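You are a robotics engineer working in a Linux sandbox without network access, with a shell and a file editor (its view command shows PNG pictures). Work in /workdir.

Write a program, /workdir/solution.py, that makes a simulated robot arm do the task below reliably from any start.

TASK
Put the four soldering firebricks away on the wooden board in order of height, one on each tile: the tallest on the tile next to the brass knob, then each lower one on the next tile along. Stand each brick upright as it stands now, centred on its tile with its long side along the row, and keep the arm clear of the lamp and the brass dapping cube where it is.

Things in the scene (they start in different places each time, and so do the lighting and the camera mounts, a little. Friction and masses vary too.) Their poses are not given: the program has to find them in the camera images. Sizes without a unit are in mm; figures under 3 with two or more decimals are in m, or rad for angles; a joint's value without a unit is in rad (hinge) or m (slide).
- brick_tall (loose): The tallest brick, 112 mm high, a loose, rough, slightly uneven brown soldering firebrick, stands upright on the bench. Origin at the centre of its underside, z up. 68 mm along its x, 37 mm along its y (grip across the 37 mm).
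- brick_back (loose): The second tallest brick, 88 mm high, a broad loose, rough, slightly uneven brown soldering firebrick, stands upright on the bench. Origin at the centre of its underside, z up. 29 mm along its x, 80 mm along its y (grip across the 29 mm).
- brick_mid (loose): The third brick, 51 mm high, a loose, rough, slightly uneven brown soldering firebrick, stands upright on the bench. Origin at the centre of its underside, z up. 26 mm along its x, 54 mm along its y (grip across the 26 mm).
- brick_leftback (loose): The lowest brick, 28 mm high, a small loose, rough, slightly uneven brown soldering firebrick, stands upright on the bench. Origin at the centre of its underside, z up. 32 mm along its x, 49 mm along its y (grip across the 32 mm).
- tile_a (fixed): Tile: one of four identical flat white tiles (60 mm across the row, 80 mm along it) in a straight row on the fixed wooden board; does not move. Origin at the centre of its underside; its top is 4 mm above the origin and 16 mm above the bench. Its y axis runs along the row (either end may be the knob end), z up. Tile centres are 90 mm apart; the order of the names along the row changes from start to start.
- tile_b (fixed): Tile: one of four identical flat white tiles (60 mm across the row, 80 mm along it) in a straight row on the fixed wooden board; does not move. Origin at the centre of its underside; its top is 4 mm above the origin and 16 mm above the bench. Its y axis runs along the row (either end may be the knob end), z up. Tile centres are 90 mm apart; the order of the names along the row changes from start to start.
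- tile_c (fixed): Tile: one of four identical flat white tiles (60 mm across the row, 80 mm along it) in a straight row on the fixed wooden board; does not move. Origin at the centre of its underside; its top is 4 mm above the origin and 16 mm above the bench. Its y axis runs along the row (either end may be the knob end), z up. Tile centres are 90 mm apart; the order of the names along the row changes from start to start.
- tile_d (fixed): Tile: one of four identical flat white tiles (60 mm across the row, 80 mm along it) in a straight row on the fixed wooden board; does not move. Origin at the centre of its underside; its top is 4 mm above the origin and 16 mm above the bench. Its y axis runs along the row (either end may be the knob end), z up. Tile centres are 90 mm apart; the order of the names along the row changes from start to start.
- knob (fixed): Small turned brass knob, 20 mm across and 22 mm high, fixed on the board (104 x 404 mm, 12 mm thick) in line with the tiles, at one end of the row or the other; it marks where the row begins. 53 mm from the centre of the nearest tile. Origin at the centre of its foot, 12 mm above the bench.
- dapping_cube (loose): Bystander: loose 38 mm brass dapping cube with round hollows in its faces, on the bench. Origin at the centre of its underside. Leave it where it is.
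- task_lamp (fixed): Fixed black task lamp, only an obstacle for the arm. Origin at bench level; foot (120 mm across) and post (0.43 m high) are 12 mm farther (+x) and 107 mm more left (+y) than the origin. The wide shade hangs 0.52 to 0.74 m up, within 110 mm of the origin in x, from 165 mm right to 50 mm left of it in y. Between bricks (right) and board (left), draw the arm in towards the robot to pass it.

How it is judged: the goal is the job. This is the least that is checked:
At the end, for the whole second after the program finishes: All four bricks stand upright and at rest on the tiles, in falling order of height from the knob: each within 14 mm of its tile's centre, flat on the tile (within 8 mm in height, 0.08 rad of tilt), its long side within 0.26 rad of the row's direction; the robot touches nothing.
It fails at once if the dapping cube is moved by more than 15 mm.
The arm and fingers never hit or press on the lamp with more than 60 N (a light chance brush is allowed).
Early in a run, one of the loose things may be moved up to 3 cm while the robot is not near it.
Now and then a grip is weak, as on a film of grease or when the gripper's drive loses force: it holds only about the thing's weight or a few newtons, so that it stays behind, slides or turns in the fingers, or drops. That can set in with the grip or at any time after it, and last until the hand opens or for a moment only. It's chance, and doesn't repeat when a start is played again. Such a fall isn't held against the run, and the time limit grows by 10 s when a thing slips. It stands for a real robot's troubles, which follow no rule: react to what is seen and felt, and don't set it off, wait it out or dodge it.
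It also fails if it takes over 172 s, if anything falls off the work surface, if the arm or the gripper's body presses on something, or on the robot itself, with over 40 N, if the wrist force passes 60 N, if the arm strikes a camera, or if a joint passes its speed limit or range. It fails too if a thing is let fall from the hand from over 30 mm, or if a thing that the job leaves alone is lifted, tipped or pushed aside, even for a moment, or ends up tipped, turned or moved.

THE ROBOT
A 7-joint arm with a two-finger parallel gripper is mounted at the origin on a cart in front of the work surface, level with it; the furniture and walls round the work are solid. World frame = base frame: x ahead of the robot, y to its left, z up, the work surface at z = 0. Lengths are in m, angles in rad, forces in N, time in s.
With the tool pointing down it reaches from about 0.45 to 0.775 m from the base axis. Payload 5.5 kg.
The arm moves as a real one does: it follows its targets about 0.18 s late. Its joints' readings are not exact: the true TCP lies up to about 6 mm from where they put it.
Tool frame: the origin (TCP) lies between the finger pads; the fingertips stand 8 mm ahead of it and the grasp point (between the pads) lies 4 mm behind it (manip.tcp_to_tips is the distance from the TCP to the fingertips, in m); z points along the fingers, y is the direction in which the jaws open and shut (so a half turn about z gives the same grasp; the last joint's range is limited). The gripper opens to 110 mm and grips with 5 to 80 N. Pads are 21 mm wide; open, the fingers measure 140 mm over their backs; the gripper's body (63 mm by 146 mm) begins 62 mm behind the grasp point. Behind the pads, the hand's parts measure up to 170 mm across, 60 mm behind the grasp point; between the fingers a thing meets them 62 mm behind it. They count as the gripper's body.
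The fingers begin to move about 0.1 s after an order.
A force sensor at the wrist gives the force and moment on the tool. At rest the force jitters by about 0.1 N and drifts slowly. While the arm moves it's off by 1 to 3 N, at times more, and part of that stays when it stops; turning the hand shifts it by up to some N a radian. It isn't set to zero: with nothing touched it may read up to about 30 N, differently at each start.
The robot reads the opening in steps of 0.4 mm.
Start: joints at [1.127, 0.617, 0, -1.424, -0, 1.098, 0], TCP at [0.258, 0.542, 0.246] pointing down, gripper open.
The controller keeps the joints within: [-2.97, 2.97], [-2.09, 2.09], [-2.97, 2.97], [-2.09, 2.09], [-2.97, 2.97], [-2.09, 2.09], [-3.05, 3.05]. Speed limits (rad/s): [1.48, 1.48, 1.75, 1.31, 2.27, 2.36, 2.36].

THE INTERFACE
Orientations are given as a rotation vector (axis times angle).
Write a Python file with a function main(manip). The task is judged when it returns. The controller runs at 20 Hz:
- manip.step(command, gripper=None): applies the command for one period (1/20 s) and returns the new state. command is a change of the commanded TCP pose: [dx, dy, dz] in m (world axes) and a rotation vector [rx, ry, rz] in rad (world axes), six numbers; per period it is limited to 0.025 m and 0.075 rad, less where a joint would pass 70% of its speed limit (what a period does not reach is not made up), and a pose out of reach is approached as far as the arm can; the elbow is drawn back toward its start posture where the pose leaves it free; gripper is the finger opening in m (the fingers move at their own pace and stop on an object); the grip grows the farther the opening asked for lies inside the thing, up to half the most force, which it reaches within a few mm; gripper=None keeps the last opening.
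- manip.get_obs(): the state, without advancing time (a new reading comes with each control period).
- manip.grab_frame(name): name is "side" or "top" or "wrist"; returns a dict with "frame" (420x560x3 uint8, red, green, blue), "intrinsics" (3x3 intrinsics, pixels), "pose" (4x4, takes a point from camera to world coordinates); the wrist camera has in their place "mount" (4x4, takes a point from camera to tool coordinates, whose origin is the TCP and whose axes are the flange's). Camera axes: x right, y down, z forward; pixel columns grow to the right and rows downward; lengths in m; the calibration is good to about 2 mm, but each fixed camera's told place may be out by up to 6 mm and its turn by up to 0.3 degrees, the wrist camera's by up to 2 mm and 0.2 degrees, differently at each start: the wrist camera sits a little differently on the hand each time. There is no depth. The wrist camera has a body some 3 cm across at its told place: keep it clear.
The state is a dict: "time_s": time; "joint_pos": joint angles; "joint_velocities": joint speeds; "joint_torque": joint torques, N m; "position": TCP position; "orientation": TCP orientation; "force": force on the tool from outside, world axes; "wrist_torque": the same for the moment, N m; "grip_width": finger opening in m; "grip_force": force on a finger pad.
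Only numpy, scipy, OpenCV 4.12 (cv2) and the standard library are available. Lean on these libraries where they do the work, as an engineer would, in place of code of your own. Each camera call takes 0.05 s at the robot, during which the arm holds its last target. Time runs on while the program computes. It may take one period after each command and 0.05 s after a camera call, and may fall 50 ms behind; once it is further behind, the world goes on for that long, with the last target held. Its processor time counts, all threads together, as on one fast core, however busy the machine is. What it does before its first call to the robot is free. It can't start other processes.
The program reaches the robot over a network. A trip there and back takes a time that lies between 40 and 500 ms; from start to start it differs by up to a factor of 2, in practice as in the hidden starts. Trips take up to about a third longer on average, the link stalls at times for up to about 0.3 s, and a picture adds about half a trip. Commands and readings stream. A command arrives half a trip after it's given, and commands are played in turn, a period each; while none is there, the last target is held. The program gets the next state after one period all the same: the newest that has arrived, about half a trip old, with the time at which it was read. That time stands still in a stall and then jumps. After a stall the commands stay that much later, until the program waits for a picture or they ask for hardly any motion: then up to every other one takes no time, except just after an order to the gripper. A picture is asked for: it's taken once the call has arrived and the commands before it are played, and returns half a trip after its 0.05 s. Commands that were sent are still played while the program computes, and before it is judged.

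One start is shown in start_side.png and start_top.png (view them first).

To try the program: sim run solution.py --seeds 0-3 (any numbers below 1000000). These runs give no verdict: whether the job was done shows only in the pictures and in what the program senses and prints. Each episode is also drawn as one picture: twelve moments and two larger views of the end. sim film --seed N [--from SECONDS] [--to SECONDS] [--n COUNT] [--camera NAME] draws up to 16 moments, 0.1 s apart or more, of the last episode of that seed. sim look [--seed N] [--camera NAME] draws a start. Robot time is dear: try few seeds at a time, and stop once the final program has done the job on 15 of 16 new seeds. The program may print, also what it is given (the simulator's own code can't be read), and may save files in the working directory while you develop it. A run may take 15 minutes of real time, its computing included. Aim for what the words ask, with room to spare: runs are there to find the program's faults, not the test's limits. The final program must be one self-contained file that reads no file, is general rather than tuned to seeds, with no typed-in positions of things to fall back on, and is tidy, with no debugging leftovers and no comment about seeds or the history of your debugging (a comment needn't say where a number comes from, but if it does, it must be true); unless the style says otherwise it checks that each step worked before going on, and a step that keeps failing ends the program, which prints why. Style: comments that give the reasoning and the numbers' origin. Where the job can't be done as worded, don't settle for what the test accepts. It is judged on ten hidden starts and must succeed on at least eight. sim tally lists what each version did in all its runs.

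View /workdir/start_side.png

View /workdir/start_top.png

```bash
cd /workdir; ls -la; sim --help; sim run --help; sim look --help; sim film --help; nproc; python3 -c "import sys,scipy,numpy;print(sys.version,scipy.__version__,numpy.__version__)"
```

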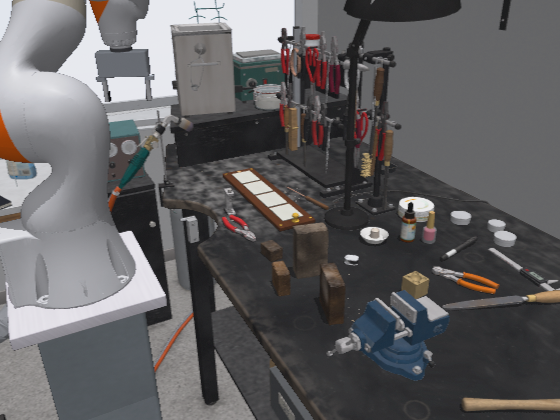

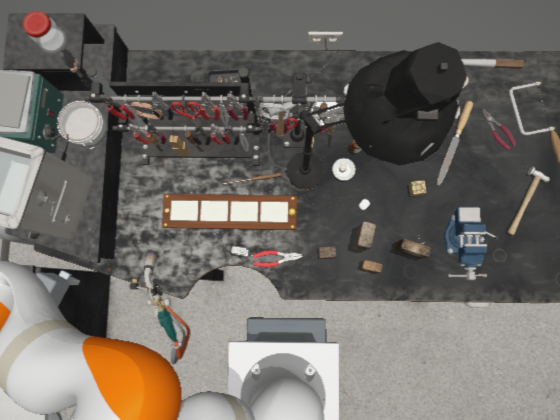

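```text
total 608
drwxr-xr-x  3 agent agent   4096 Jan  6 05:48 .
drwxr-xr-x 23 root  root    4096 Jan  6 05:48 ..
drwxr-xr-x  2 agent agent   4096 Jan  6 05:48 pics
-rw-r--r--  1 agent agent 305781 Jan  1  1970 start_side.png
-rw-r--r--  1 agent agent 299977 Jan  1  1970 start_top.png
usage: sim [-h] {run,look,film,tally} ...

positional arguments:
  {run,look,film,tally}

options:
  -h, --help            show this help message and exit
usage: sim run [-h] [--seeds SEEDS] [--film] program

positional arguments:
  program

options:
  -h, --help     show this help message and exit
  --seeds SEEDS
  --film
usage: sim look [-h] [--seed SEED] [--camera CAMERA]

options:
  -h, --help       show this help message and exit
  --seed SEED
  --camera CAMERA
usage: sim film [-h] [--seed SEED] [--from START] [--to STOP] [--n N]
                [--camera CAMERA]

options:
  -h, --help       show this help message and exit
  --seed SEED
  --from START
  --to STOP
  --n N
  --camera CAMERA
4
3.13.15 (main, Aug  5 2026, 12:25:43) [GCC 15.3.0] 1.16.1 2.3.5
```

```bash
cd /workdir; for s in 0 1 2 3 4 5; do sim look --seed $s; done; sim look --seed 0 --camera wrist; ls -la pics; sim tally
```

```text
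picture: /workdir/pics/look_1.png
picture: /workdir/pics/look_2.png
picture: /workdir/pics/look_3.png
picture: /workdir/pics/look_4.png
picture: /workdir/pics/look_5.png
picture: /workdir/pics/look_6.png
picture: /workdir/pics/look_7.png
total 2176
drwxr-xr-x 2 agent agent   4096 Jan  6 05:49 .
drwxr-xr-x 3 agent agent   4096 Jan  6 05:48 ..
-rw-r--r-- 1 agent agent 294855 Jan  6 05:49 look_1.png
-rw-r--r-- 1 agent agent 309230 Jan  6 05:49 look_2.png
-rw-r--r-- 1 agent agent 296650 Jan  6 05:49 look_3.png
-rw-r--r-- 1 agent agent 301903 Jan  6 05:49 look_4.png
-rw-r--r-- 1 agent agent 298344 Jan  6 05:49 look_5.png
-rw-r--r-- 1 agent agent 311406 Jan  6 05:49 look_6.png
-rw-r--r-- 1 agent agent 394142 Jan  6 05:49 look_7.png
no runs yet
```

```bash
cd /workdir; for s in 0 1 2 3 4 5; do sim look --seed $s --camera top; done; python3 -c "
import cv2,numpy as np
im=[cv2.imread(f'pics/look_{i}.png') for i in range(1,14)]
print([i.shape for i in im])
cv2.imwrite('a.png',np.vstack([np.hstack(im[0:3]),np.hstack(im[3:6])]))
cv2.imwrite('b.png',np.vstack([np.hstack(im[7:10]),np.hstack(im[10:13])]))
"
```

View /workdir/a.png

View /workdir/b.png

View /workdir/pics/look_7.png

```text
picture: /workdir/pics/look_8.png
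picture: /workdir/pics/look_9.png
picture: /workdir/pics/look_10.png
picture: /workdir/pics/look_11.png
picture: /workdir/pics/look_12.png
picture: /workdir/pics/look_13.png
[(420, 560, 3), (420, 560, 3), (420, 560, 3), (420, 560, 3), (420, 560, 3), (420, 560, 3), (420, 560, 3), (420, 560, 3), (420, 560, 3), (420, 560, 3), (420, 560, 3), (420, 560, 3), (420, 560, 3)]
```

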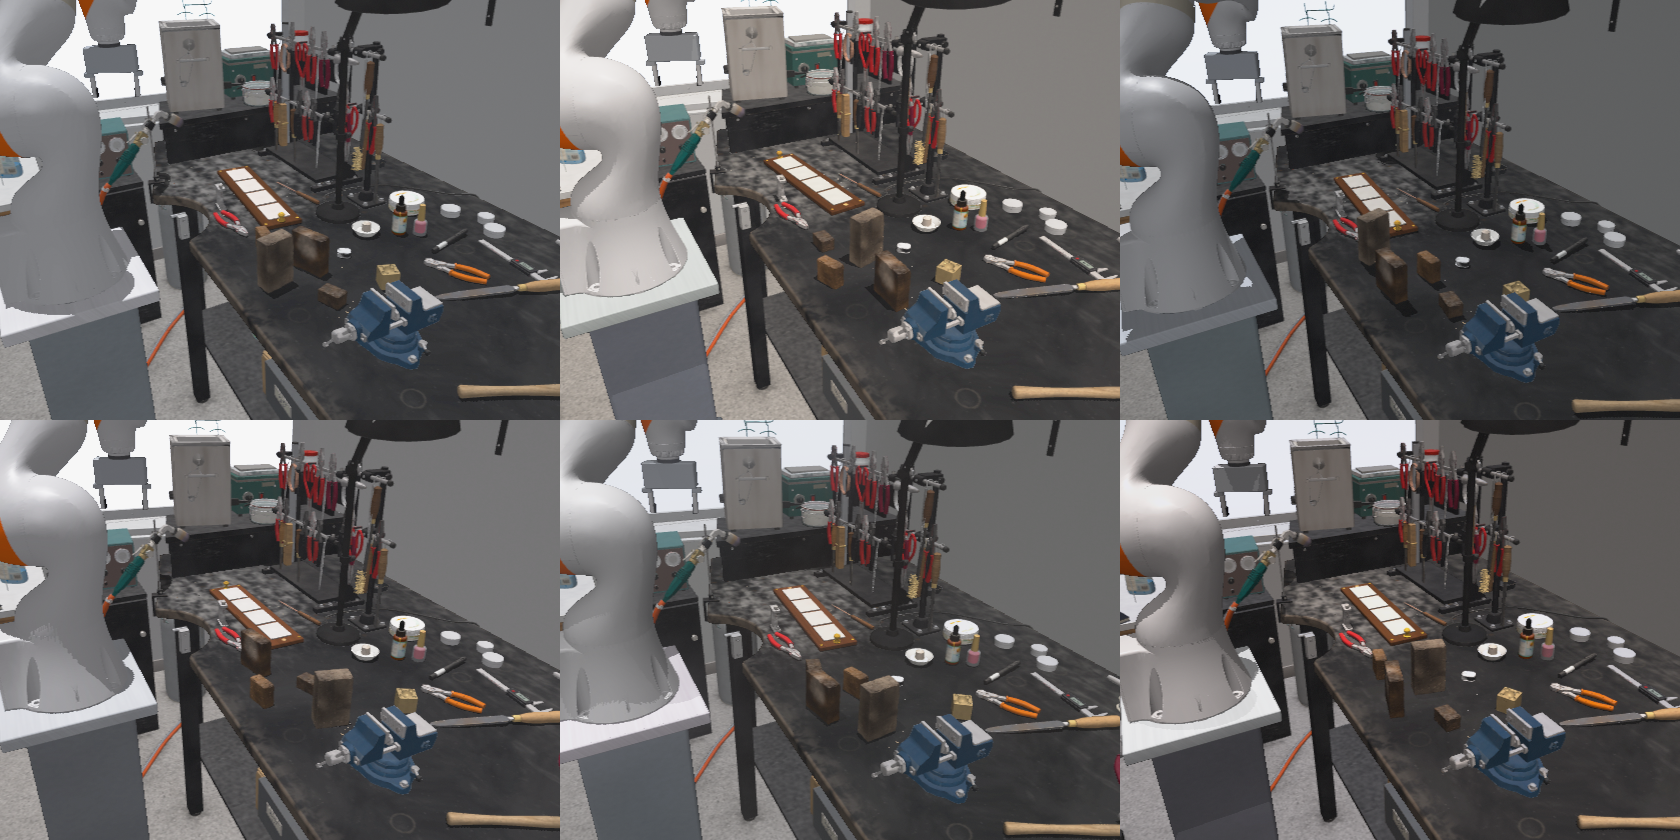

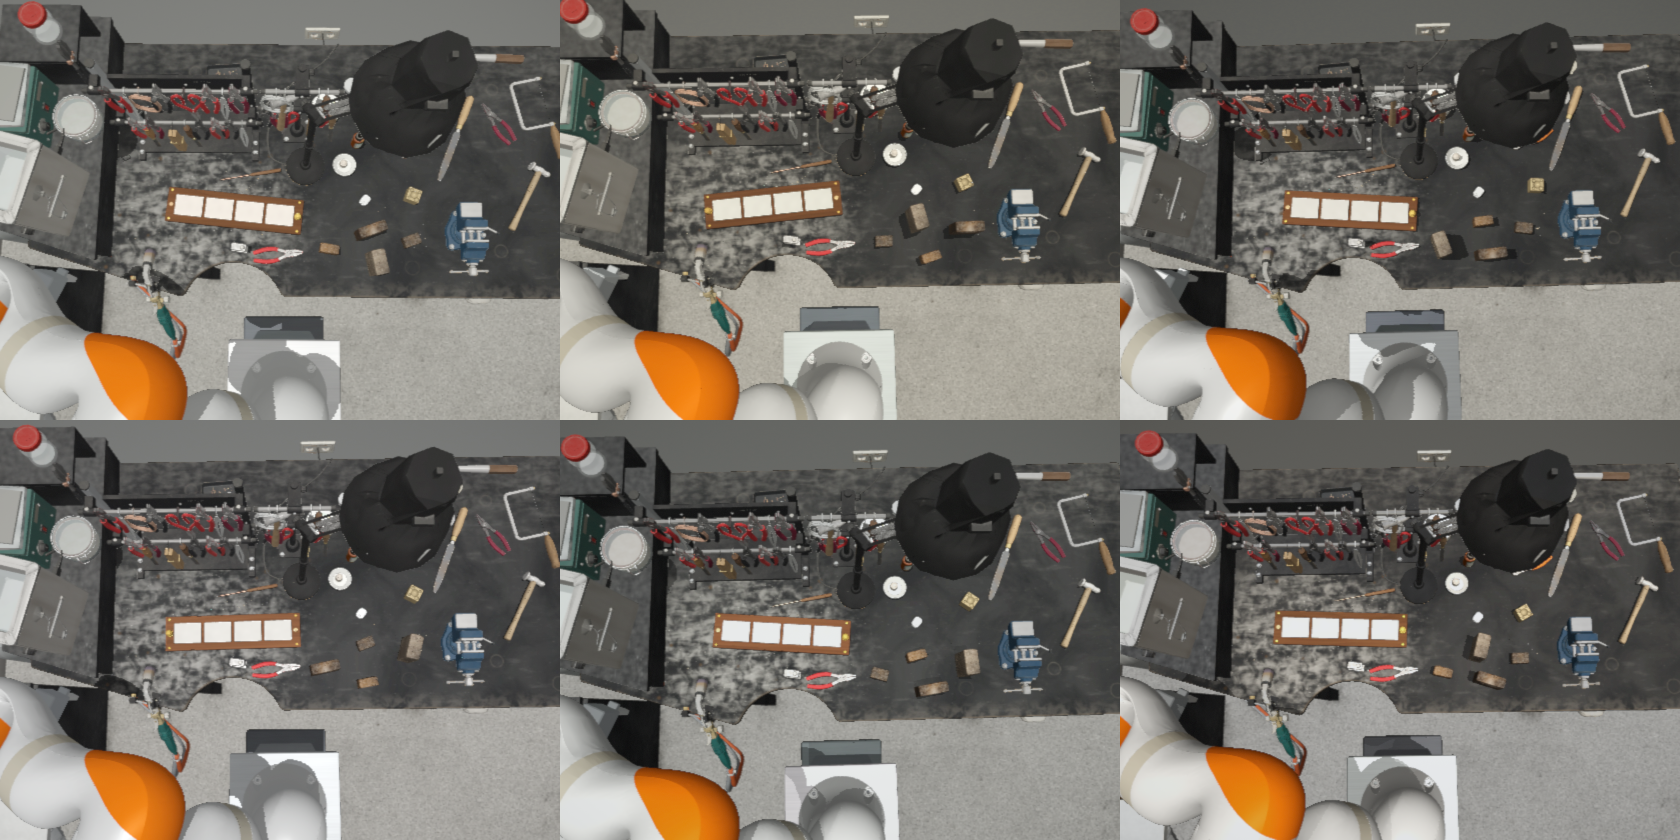

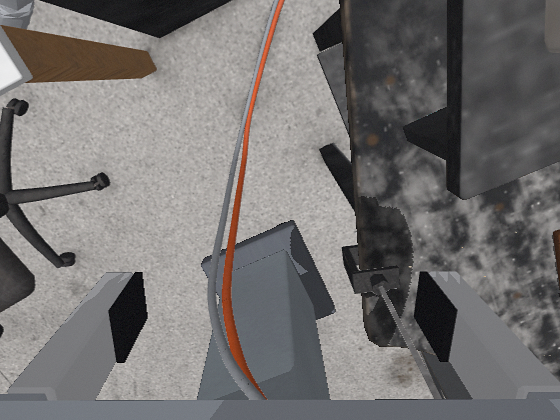

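```bash
cd /workdir; mkdir -p d; cat > probe.py <<'E'
import numpy as np, pickle, time,os
def main(m):
    np.set_printoptions(precision=4,suppress=True)
    o=m.get_obs(); print(o, m.tcp_to_tips, [a for a in dir(m) if a[0]!='_'])
    F={}
    for n in ("top","side","wrist"):
        f=m.grab_frame(n); F[n]=f
        print(n,{k:v for k,v in f.items() if k!='frame'}, m.get_obs()['time_s'])
    pickle.dump((o,F),open('d/probe_%d.pkl'%len(os.listdir('d')),'wb'))
E
sim run probe.py --seeds 0-1; ls d pics
```

```text
seed 0: ran (1.78 s)
  peaks (forces smoothed over 0.04 s; joint_speed as a share of its limit): {'wrist_N': 0.03, 'joint_speed': 0.0}
  printed:
    {'time_s': 0.0, 'joint_pos': array([ 1.127 ,  0.6173,  0.    , -1.4244, -0.    ,  1.0983,  0.    ]), 'joint_velocities': array([-0.0023, -0.0011, -0.002 , -0.0005,  0.0012,  0.0032,  0.0002]), 'joint_torque': array([ -0.0095, -60.4039,  -0.5093,  24.6648,  -0.6437,   0.0052,
             0.0092]), 'position': array([0.2576, 0.5419, 0.2455]), 'orientation': array([-1.6773,  2.6547,  0.0014]), 'force': array([ 2.9739,  5.401 , -9.0266]), 'wrist_torque': array([ 0.2388, -0.037 ,  0.0541]), 'grip_force': 0.0, 'grip_width': 0.110668} 0.008 ['Unreachable', 'get_obs', 'grab_frame', 'step', 'tcp_to_tips']
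    top {'intrinsics': array([[469.5559,   0.    , 284.2001],
           [  0.    , 469.5559, 215.4883],
           [  0.    ,   0.    ,   1.    ]]), 'pose': array([[ 0.0026, -0.9887,  0.1498,  0.3042],
           [-1.    , -0.0029, -0.0016,  0.0033],
           [ 0.0021, -0.1498, -0.9887,  1.3848],
           [ 0.    ,  0.    ,  0.    ,  1.    ]])} 0.125
    side {'intrinsics': array([[524.3612,   0.    , 274.0864],
           [  0.    , 524.3612, 207.4677],
           [  0.    ,   0.    ,   1.    ]]), 'pose': array([[ 0.882 , -0.2263,  0.4134, -0.0517],
           [-0.4708, -0.3834,  0.7946, -1.0674],
           [-0.0213, -0.8954, -0.4447,  0.6262],
           [ 0.    ,  0.    ,  0.    ,  1.    ]])} 0.2667
    wrist {'intrinsics': array([[387.1057,   0.    , 272.3214],
           [  0.    , 387.1057, 205.5018],
           [  0.    ,   0.    ,   1.    ]]), 'mount': array([[ 0.0008,  0.9463,  0.3233, -0.0844],
           [-1.    ,  0.0007,  0.0005,  0.0028],
           [ 0.0002, -0.3233,  0.9463, -0.1296],
           [ 0.    ,  0.    ,  0.    ,  1.    ]])} 0.45
seed 1: ran (1.93 s)
  peaks (forces smoothed over 0.04 s; joint_speed as a share of its limit): {'wrist_N': 0.03, 'joint_speed': 0.0}
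  printed:
    {'time_s': 0.0, 'joint_pos': array([ 1.127 ,  0.6173,  0.    , -1.4244,  0.    ,  1.0983, -0.    ]), 'joint_velocities': array([-0.002 , -0.0003,  0.0024,  0.0015,  0.0015,  0.0014,  0.0009]), 'joint_torque': array([ -0.0081, -60.3939,  -0.5045,  24.6767,  -0.6348,   0.0091,
             0.0091]), 'position': array([0.2576, 0.5419, 0.2455]), 'orientation': array([-1.6774,  2.6547,  0.0013]), 'force': array([ 0.7173, -5.3735, -2.3337]), 'wrist_torque': array([ 0.0062, -0.0399,  0.0714]), 'grip_force': 0.0, 'grip_width': 0.110668} 0.008 ['Unreachable', 'get_obs', 'grab_frame', 'step', 'tcp_to_tips']
    top {'intrinsics': array([[469.5559,   0.    , 284.2001],
           [  0.    , 469.5559, 215.4883],
           [  0.    ,   0.    ,   1.    ]]), 'pose': array([[-0.0192, -0.9918,  0.1262,  0.304 ],
           [-0.9998,  0.0185, -0.0063, -0.0074],
           [ 0.0039, -0.1263, -0.992 ,  1.3803],
           [ 0.    ,  0.    ,  0.    ,  1.    ]])} 0.15
    side {'intrinsics': array([[524.3612,   0.    , 274.0864],
           [  0.    , 524.3612, 207.4677],
           [  0.    ,   0.    ,   1.    ]]), 'pose': array([[ 0.888 , -0.2257,  0.4006, -0.0341],
           [-0.4597, -0.418 ,  0.7836, -1.0624],
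           [-0.0094, -0.88  , -0.475 ,  0.6494],
           [ 0.    ,  0.    ,  0.    ,  1.    ]])} 0.35
    wrist {'intrinsics': array([[387.1057,   0.    , 272.3214],
           [  0.    , 387.1057, 205.5018],
           [  0.    ,   0.    ,   1.    ]]), 'mount': array([[ 0.0008,  0.9463,  0.3233, -0.0844],
           [-1.    ,  0.0007,  0.0005,  0.0028],
           [ 0.0002, -0.3233,  0.9463, -0.1296],
           [ 0.    ,  0.    ,  0.    ,  1.    ]])} 0.5833
2 run
d:
probe_0.pkl
probe_1.pkl

pics:
look_1.png
look_10.png
look_11.png
look_12.png
look_13.png
look_2.png
look_3.png
look_4.png
look_5.png
look_6.png
look_7.png
look_8.png
look_9.png
```

```bash
cd /workdir; cat > ortho.py <<'E'
import numpy as np,cv2,pickle,sys
def ortho(f,z,x0=.3,x1=.95,y0=-.7,y1=.6,r=.001):
    xs=np.arange(x1,x0,-r);ys=np.arange(y1,y0,-r)
    X,Y=np.meshgrid(xs,ys,indexing='ij');P=np.stack([X,Y,0*X+z],-1)
    T=f['pose'];c=(P-T[:3,3])@T[:3,:3];u=c@f['intrinsics'].T;u=(u[...,:2]/u[...,2:]).astype('f4')
    im=cv2.remap(f['frame'],u[...,0],u[...,1],cv2.INTER_CUBIC)[...,::-1].copy()
    im=(255*(im/255.)**.7).astype('u1')
    for x in np.arange(.3,.95,.1):
        i=int((x1-x)/r);cv2.line(im,(0,i),(1300,i),(0,255,0),1);cv2.putText(im,'%.1f'%x,(0,i),0,.5,(0,255,255))
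    for y in np.arange(-.6,.6,.1):
        i=int((y1-y)/r);cv2.line(im,(i,0),(i,1300),(0,255,0),1);cv2.putText(im,'%.1f'%y,(i,15),0,.5,(0,255,255))
    return im
cv2.imwrite('a.png',np.vstack([ortho(pickle.load(open(f'd/probe_{i}.pkl','rb'))[1]['top'],0) for i in (0,1)]))
o,F=pickle.load(open('d/probe_0.pkl','rb'))
cv2.imwrite('b.png',cv2.resize(F['side']['frame'][...,::-1],None,fx=3,fy=3,interpolation=cv2.INTER_CUBIC))
E
python3 ortho.py
```

View /workdir/a.png

View /workdir/b.png

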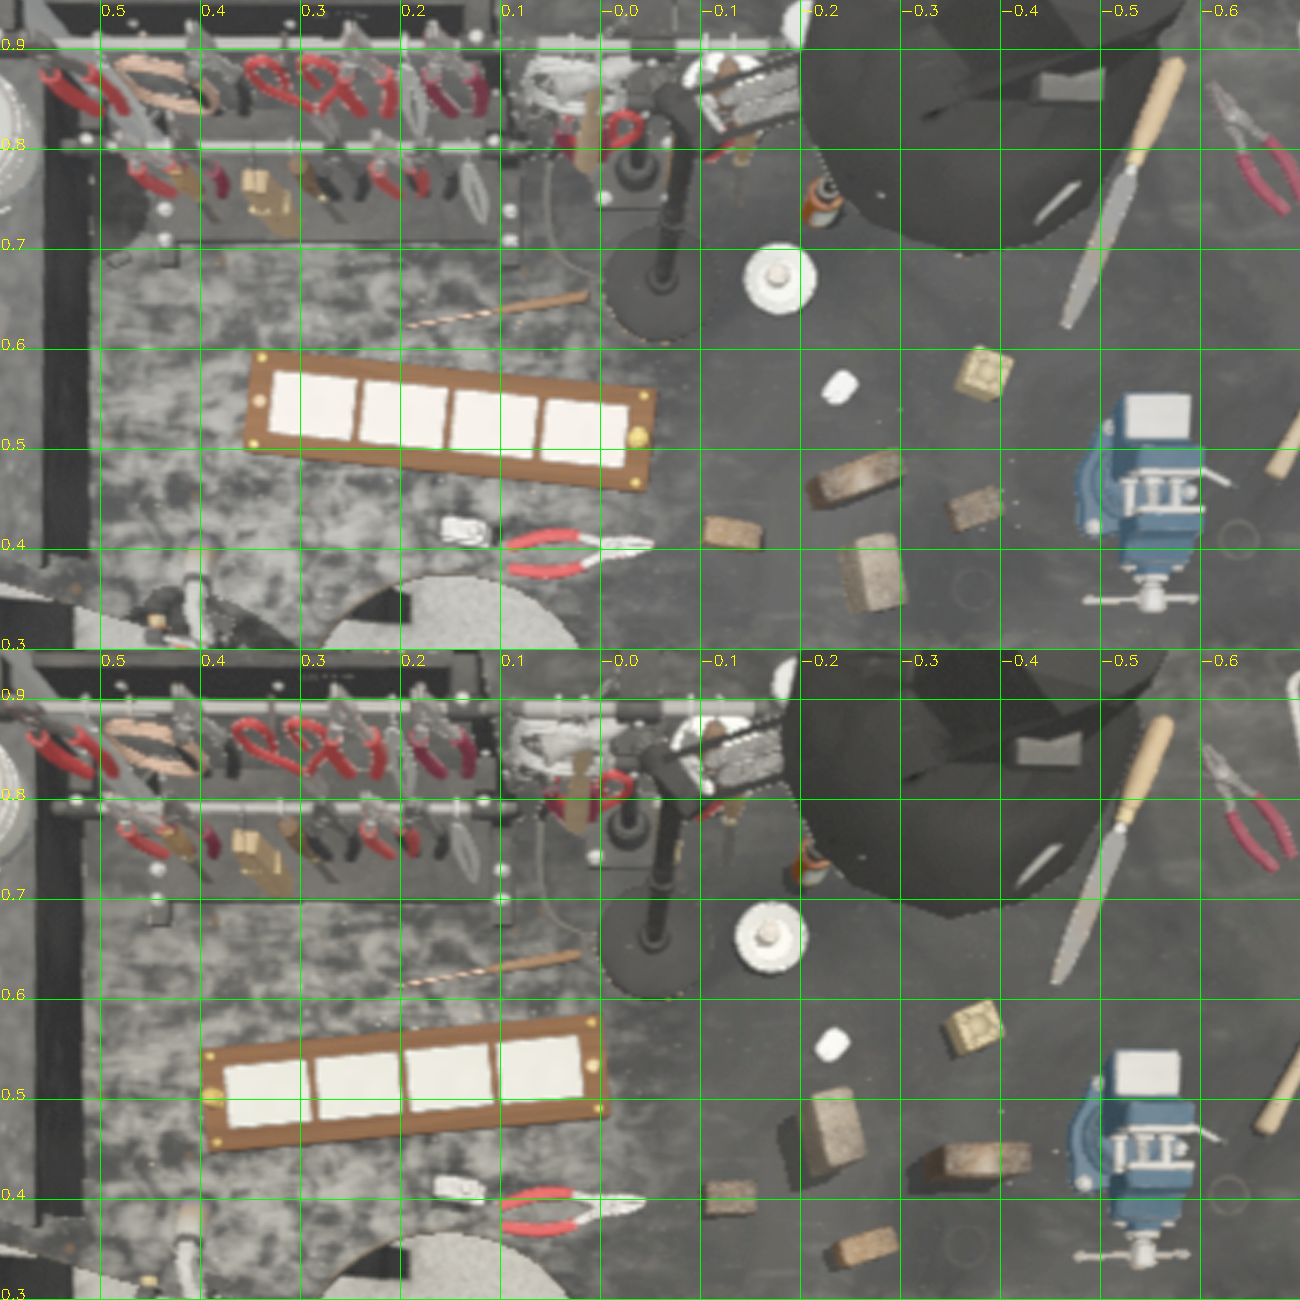

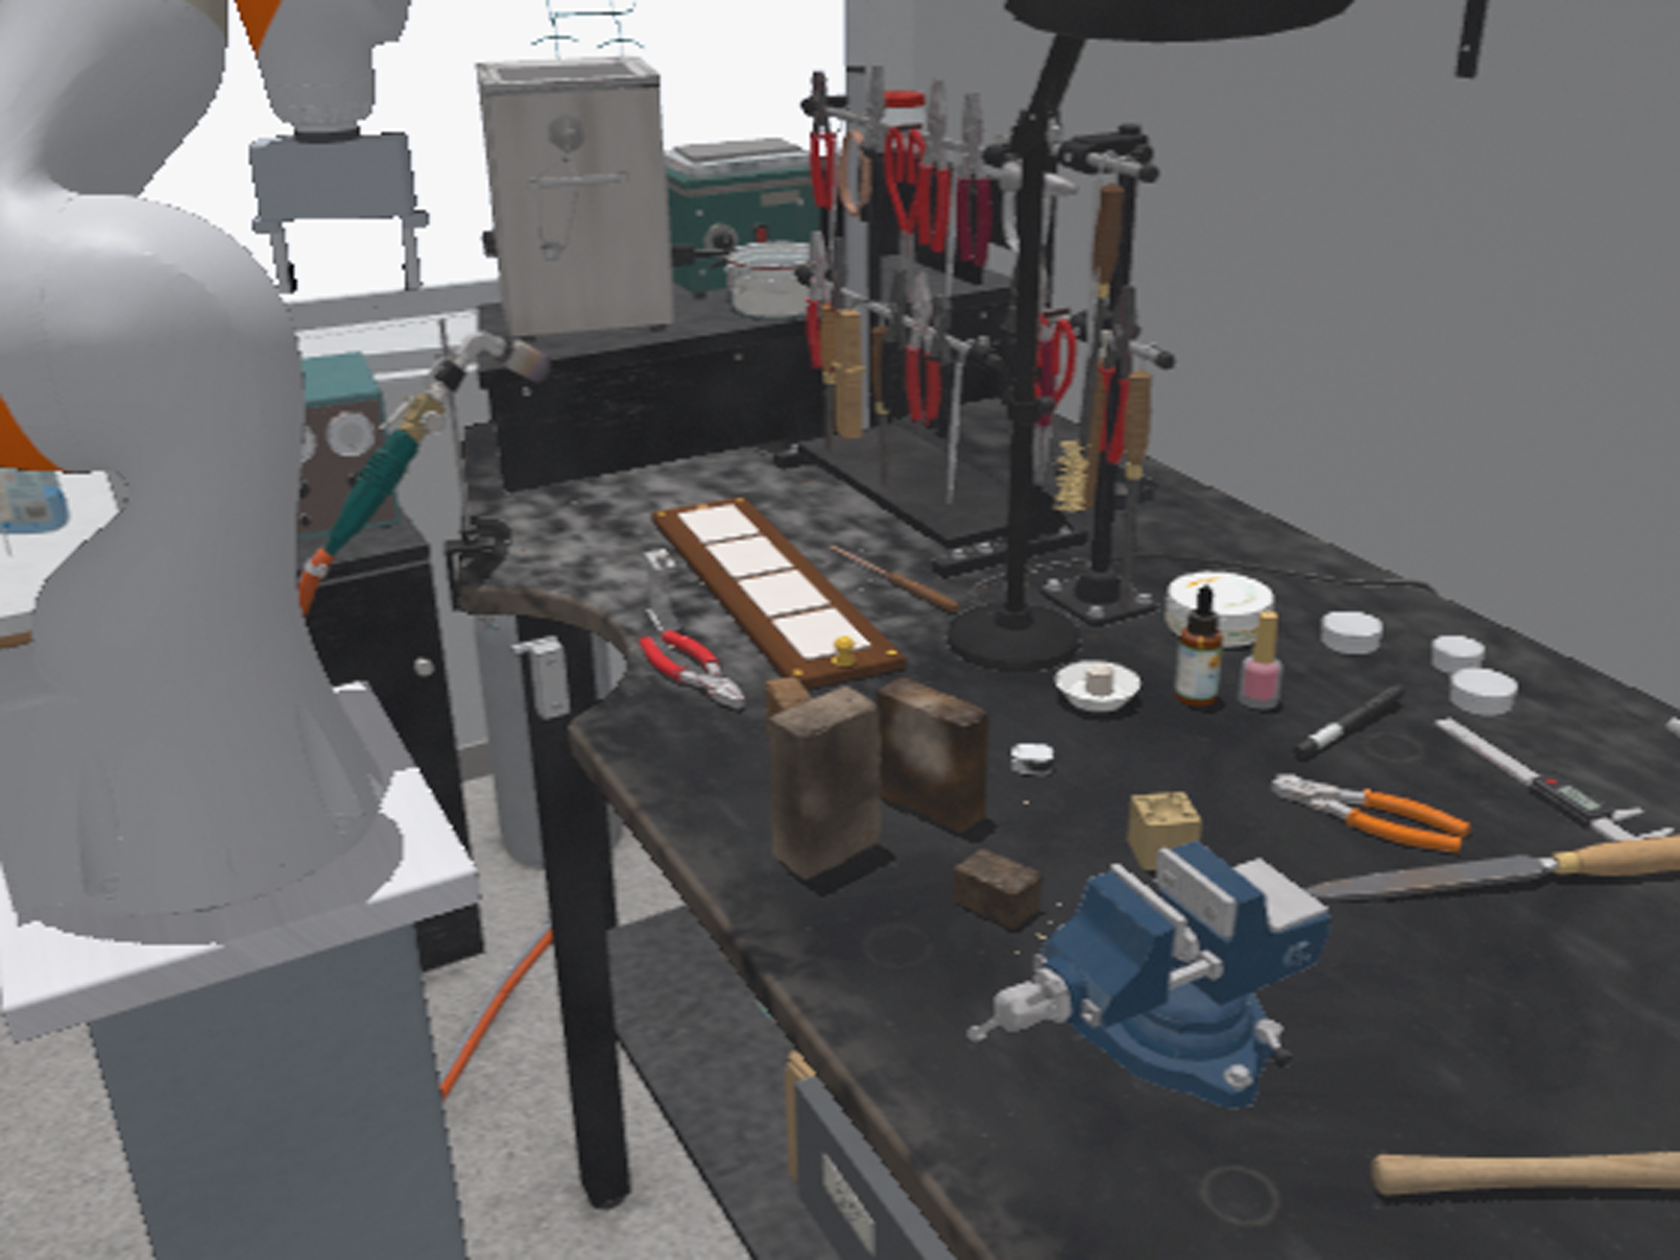

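```bash
cd /workdir; cat > probe2.py <<'E'
import numpy as np, pickle, os
from scipy.spatial.transform import Rotation as Ro
def Rdown(a):
    x=-np.array([np.cos(a),np.sin(a),0]);z=np.array([0,0,-1.]);return np.c_[x,np.cross(z,x),z]
def main(m):
    np.set_printoptions(precision=4,suppress=True)
    o=m.get_obs();p=o['position'].copy();R=Ro.from_rotvec(o['orientation']).as_matrix()
    log=[];pics=[]
    def go(q,a,g=None):
        nonlocal p,R
        q=np.array(q);R1=Rdown(a);w=Ro.from_matrix(R1@R.T).as_rotvec()
        n=int(max(np.linalg.norm(q-p)/.25,np.linalg.norm(w)/1.0)*1.5*20)+4
        t=np.linspace(0,1,n+1);s=np.diff(3*t**2-2*t**3)
        for d in s: log.append(m.step(np.r_[(q-p)*d,w*d],g))
        for i in range(10): log.append(m.step(np.zeros(6),g))
        p,R=q,R1
        print(q,log[-1]['position'],log[-1]['joint_pos'],log[-1]['force'],log[-1]['time_s'])
    def pic(*ns):
        for n in ns:
            f=m.grab_frame(n);pics.append((n,f,m.get_obs()))
    pic('top','side')
    go([.42,.30,.29],1.2);pic('wrist')
    go([.48,.12,.27],np.pi/2);pic('wrist')
    go([.47,.05,.27],0);pic('wrist')
    go([.41,-.12,.27],-.3);pic('wrist')
    go([.39,-.25,.27],0);pic('wrist','side','top')
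    go([.39,-.25,.20],-np.pi/2,.07);pic('wrist','side')
    pickle.dump((log,pics),open('d/sv_%d.pkl'%len(os.listdir('d')),'wb'))
E
sim run probe2.py --seeds 0-1; python3 -c "
import pickle,cv2,numpy as np
np.set_printoptions(precision=3,suppress=True)
for k,nm in ((2,'a'),(3,'b')):
  l,P=pickle.load(open(f'd/sv_{k}.pkl','rb'))
  im=[p[1]['frame'][...,::-1] for p in P[2:]]
  cv2.imwrite(nm+'.png',np.vstack([np.hstack(im[0:3]),np.hstack(im[3:6]),np.hstack(im[6:9])]))
"
```

View /workdir/a.png

View /workdir/b.png

```text
seed 0: ran (16.78 s)
  peaks (forces smoothed over 0.04 s; joint_speed as a share of its limit): {'wrist_N': 1.41, 'joint_speed': 0.38}
  printed:
    [0.42 0.3  0.29] [0.4199 0.3001 0.29  ] [ 0.6605  0.3921 -0.0518 -1.6536  0.0222  1.0966 -0.5974] [ 2.9687  5.6178 -9.5637] 2.7417
    [0.48 0.12 0.27] [0.4799 0.1202 0.27  ] [ 0.2799  0.3704 -0.0433 -1.7418  0.0183  1.0298 -1.3403] [ 2.4686  5.5028 -8.9479] 4.7333
    [0.47 0.05 0.27] [0.47 0.05 0.27] [ 0.2794  0.3303 -0.2113 -1.8069  0.0802  1.0128  0.0362] [ 3.6116  5.5702 -9.2619] 7.95
    [ 0.41 -0.12  0.27] [ 0.4101 -0.1199  0.27  ] [-0.043   0.2371 -0.2766 -1.9343  0.0773  0.9802 -0.0557] [ 3.1273  4.6414 -8.9897] 9.8917
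    [ 0.39 -0.25  0.27] [ 0.39   -0.2498  0.27  ] [-0.3689  0.312  -0.2414 -1.8341  0.087   1.0056 -0.6452] [ 3.108   5.2261 -9.247 ] 11.5333
    [ 0.39 -0.25  0.2 ] [ 0.39 -0.25  0.2 ] [-0.3051  0.4287 -0.3262 -1.8995  0.1796  0.8417  0.8464] [ 2.8814  4.4944 -8.978 ] 15.1083
seed 1: ran (17.25 s)
  peaks (forces smoothed over 0.04 s; joint_speed as a share of its limit): {'wrist_N': 1.4, 'joint_speed': 0.37}
  printed:
    [0.42 0.3  0.29] [0.4199 0.3002 0.29  ] [ 0.6608  0.3921 -0.0521 -1.6535  0.0224  1.0966 -0.5974] [ 0.6498 -4.8232 -2.4299] 2.8083
    [0.48 0.12 0.27] [0.4799 0.1202 0.27  ] [ 0.2804  0.3704 -0.0438 -1.7418  0.0185  1.0298 -1.3401] [ 1.1017 -4.7512 -2.0794] 4.8417
    [0.47 0.05 0.27] [0.47 0.05 0.27] [ 0.2802  0.3303 -0.2122 -1.8069  0.0806  1.0128  0.0358] [ 0.7513 -5.227  -1.999 ] 8.1417
    [ 0.41 -0.12  0.27] [ 0.4101 -0.1197  0.27  ] [-0.0398  0.2374 -0.2798 -1.9343  0.0782  0.9803 -0.0564] [ 0.6907 -5.2053 -2.4175] 10.0917
    [ 0.39 -0.25  0.27] [ 0.39   -0.2497  0.27  ] [-0.3801  0.3111 -0.2277 -1.8342  0.0819  1.0053 -0.6403] [ 0.5093 -5.1603 -2.6841] 11.7917
    [ 0.39 -0.25  0.2 ] [ 0.39 -0.25  0.2 ] [-0.3247  0.426  -0.3018 -1.8995  0.1657  0.8402  0.8581] [ 0.4222 -4.8525 -2.3789] 15.4667
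seed 0 drawn, picture: /workdir/pics/film_4_0.png
seed 1 drawn, picture: /workdir/pics/film_4_1.png
2 run
```

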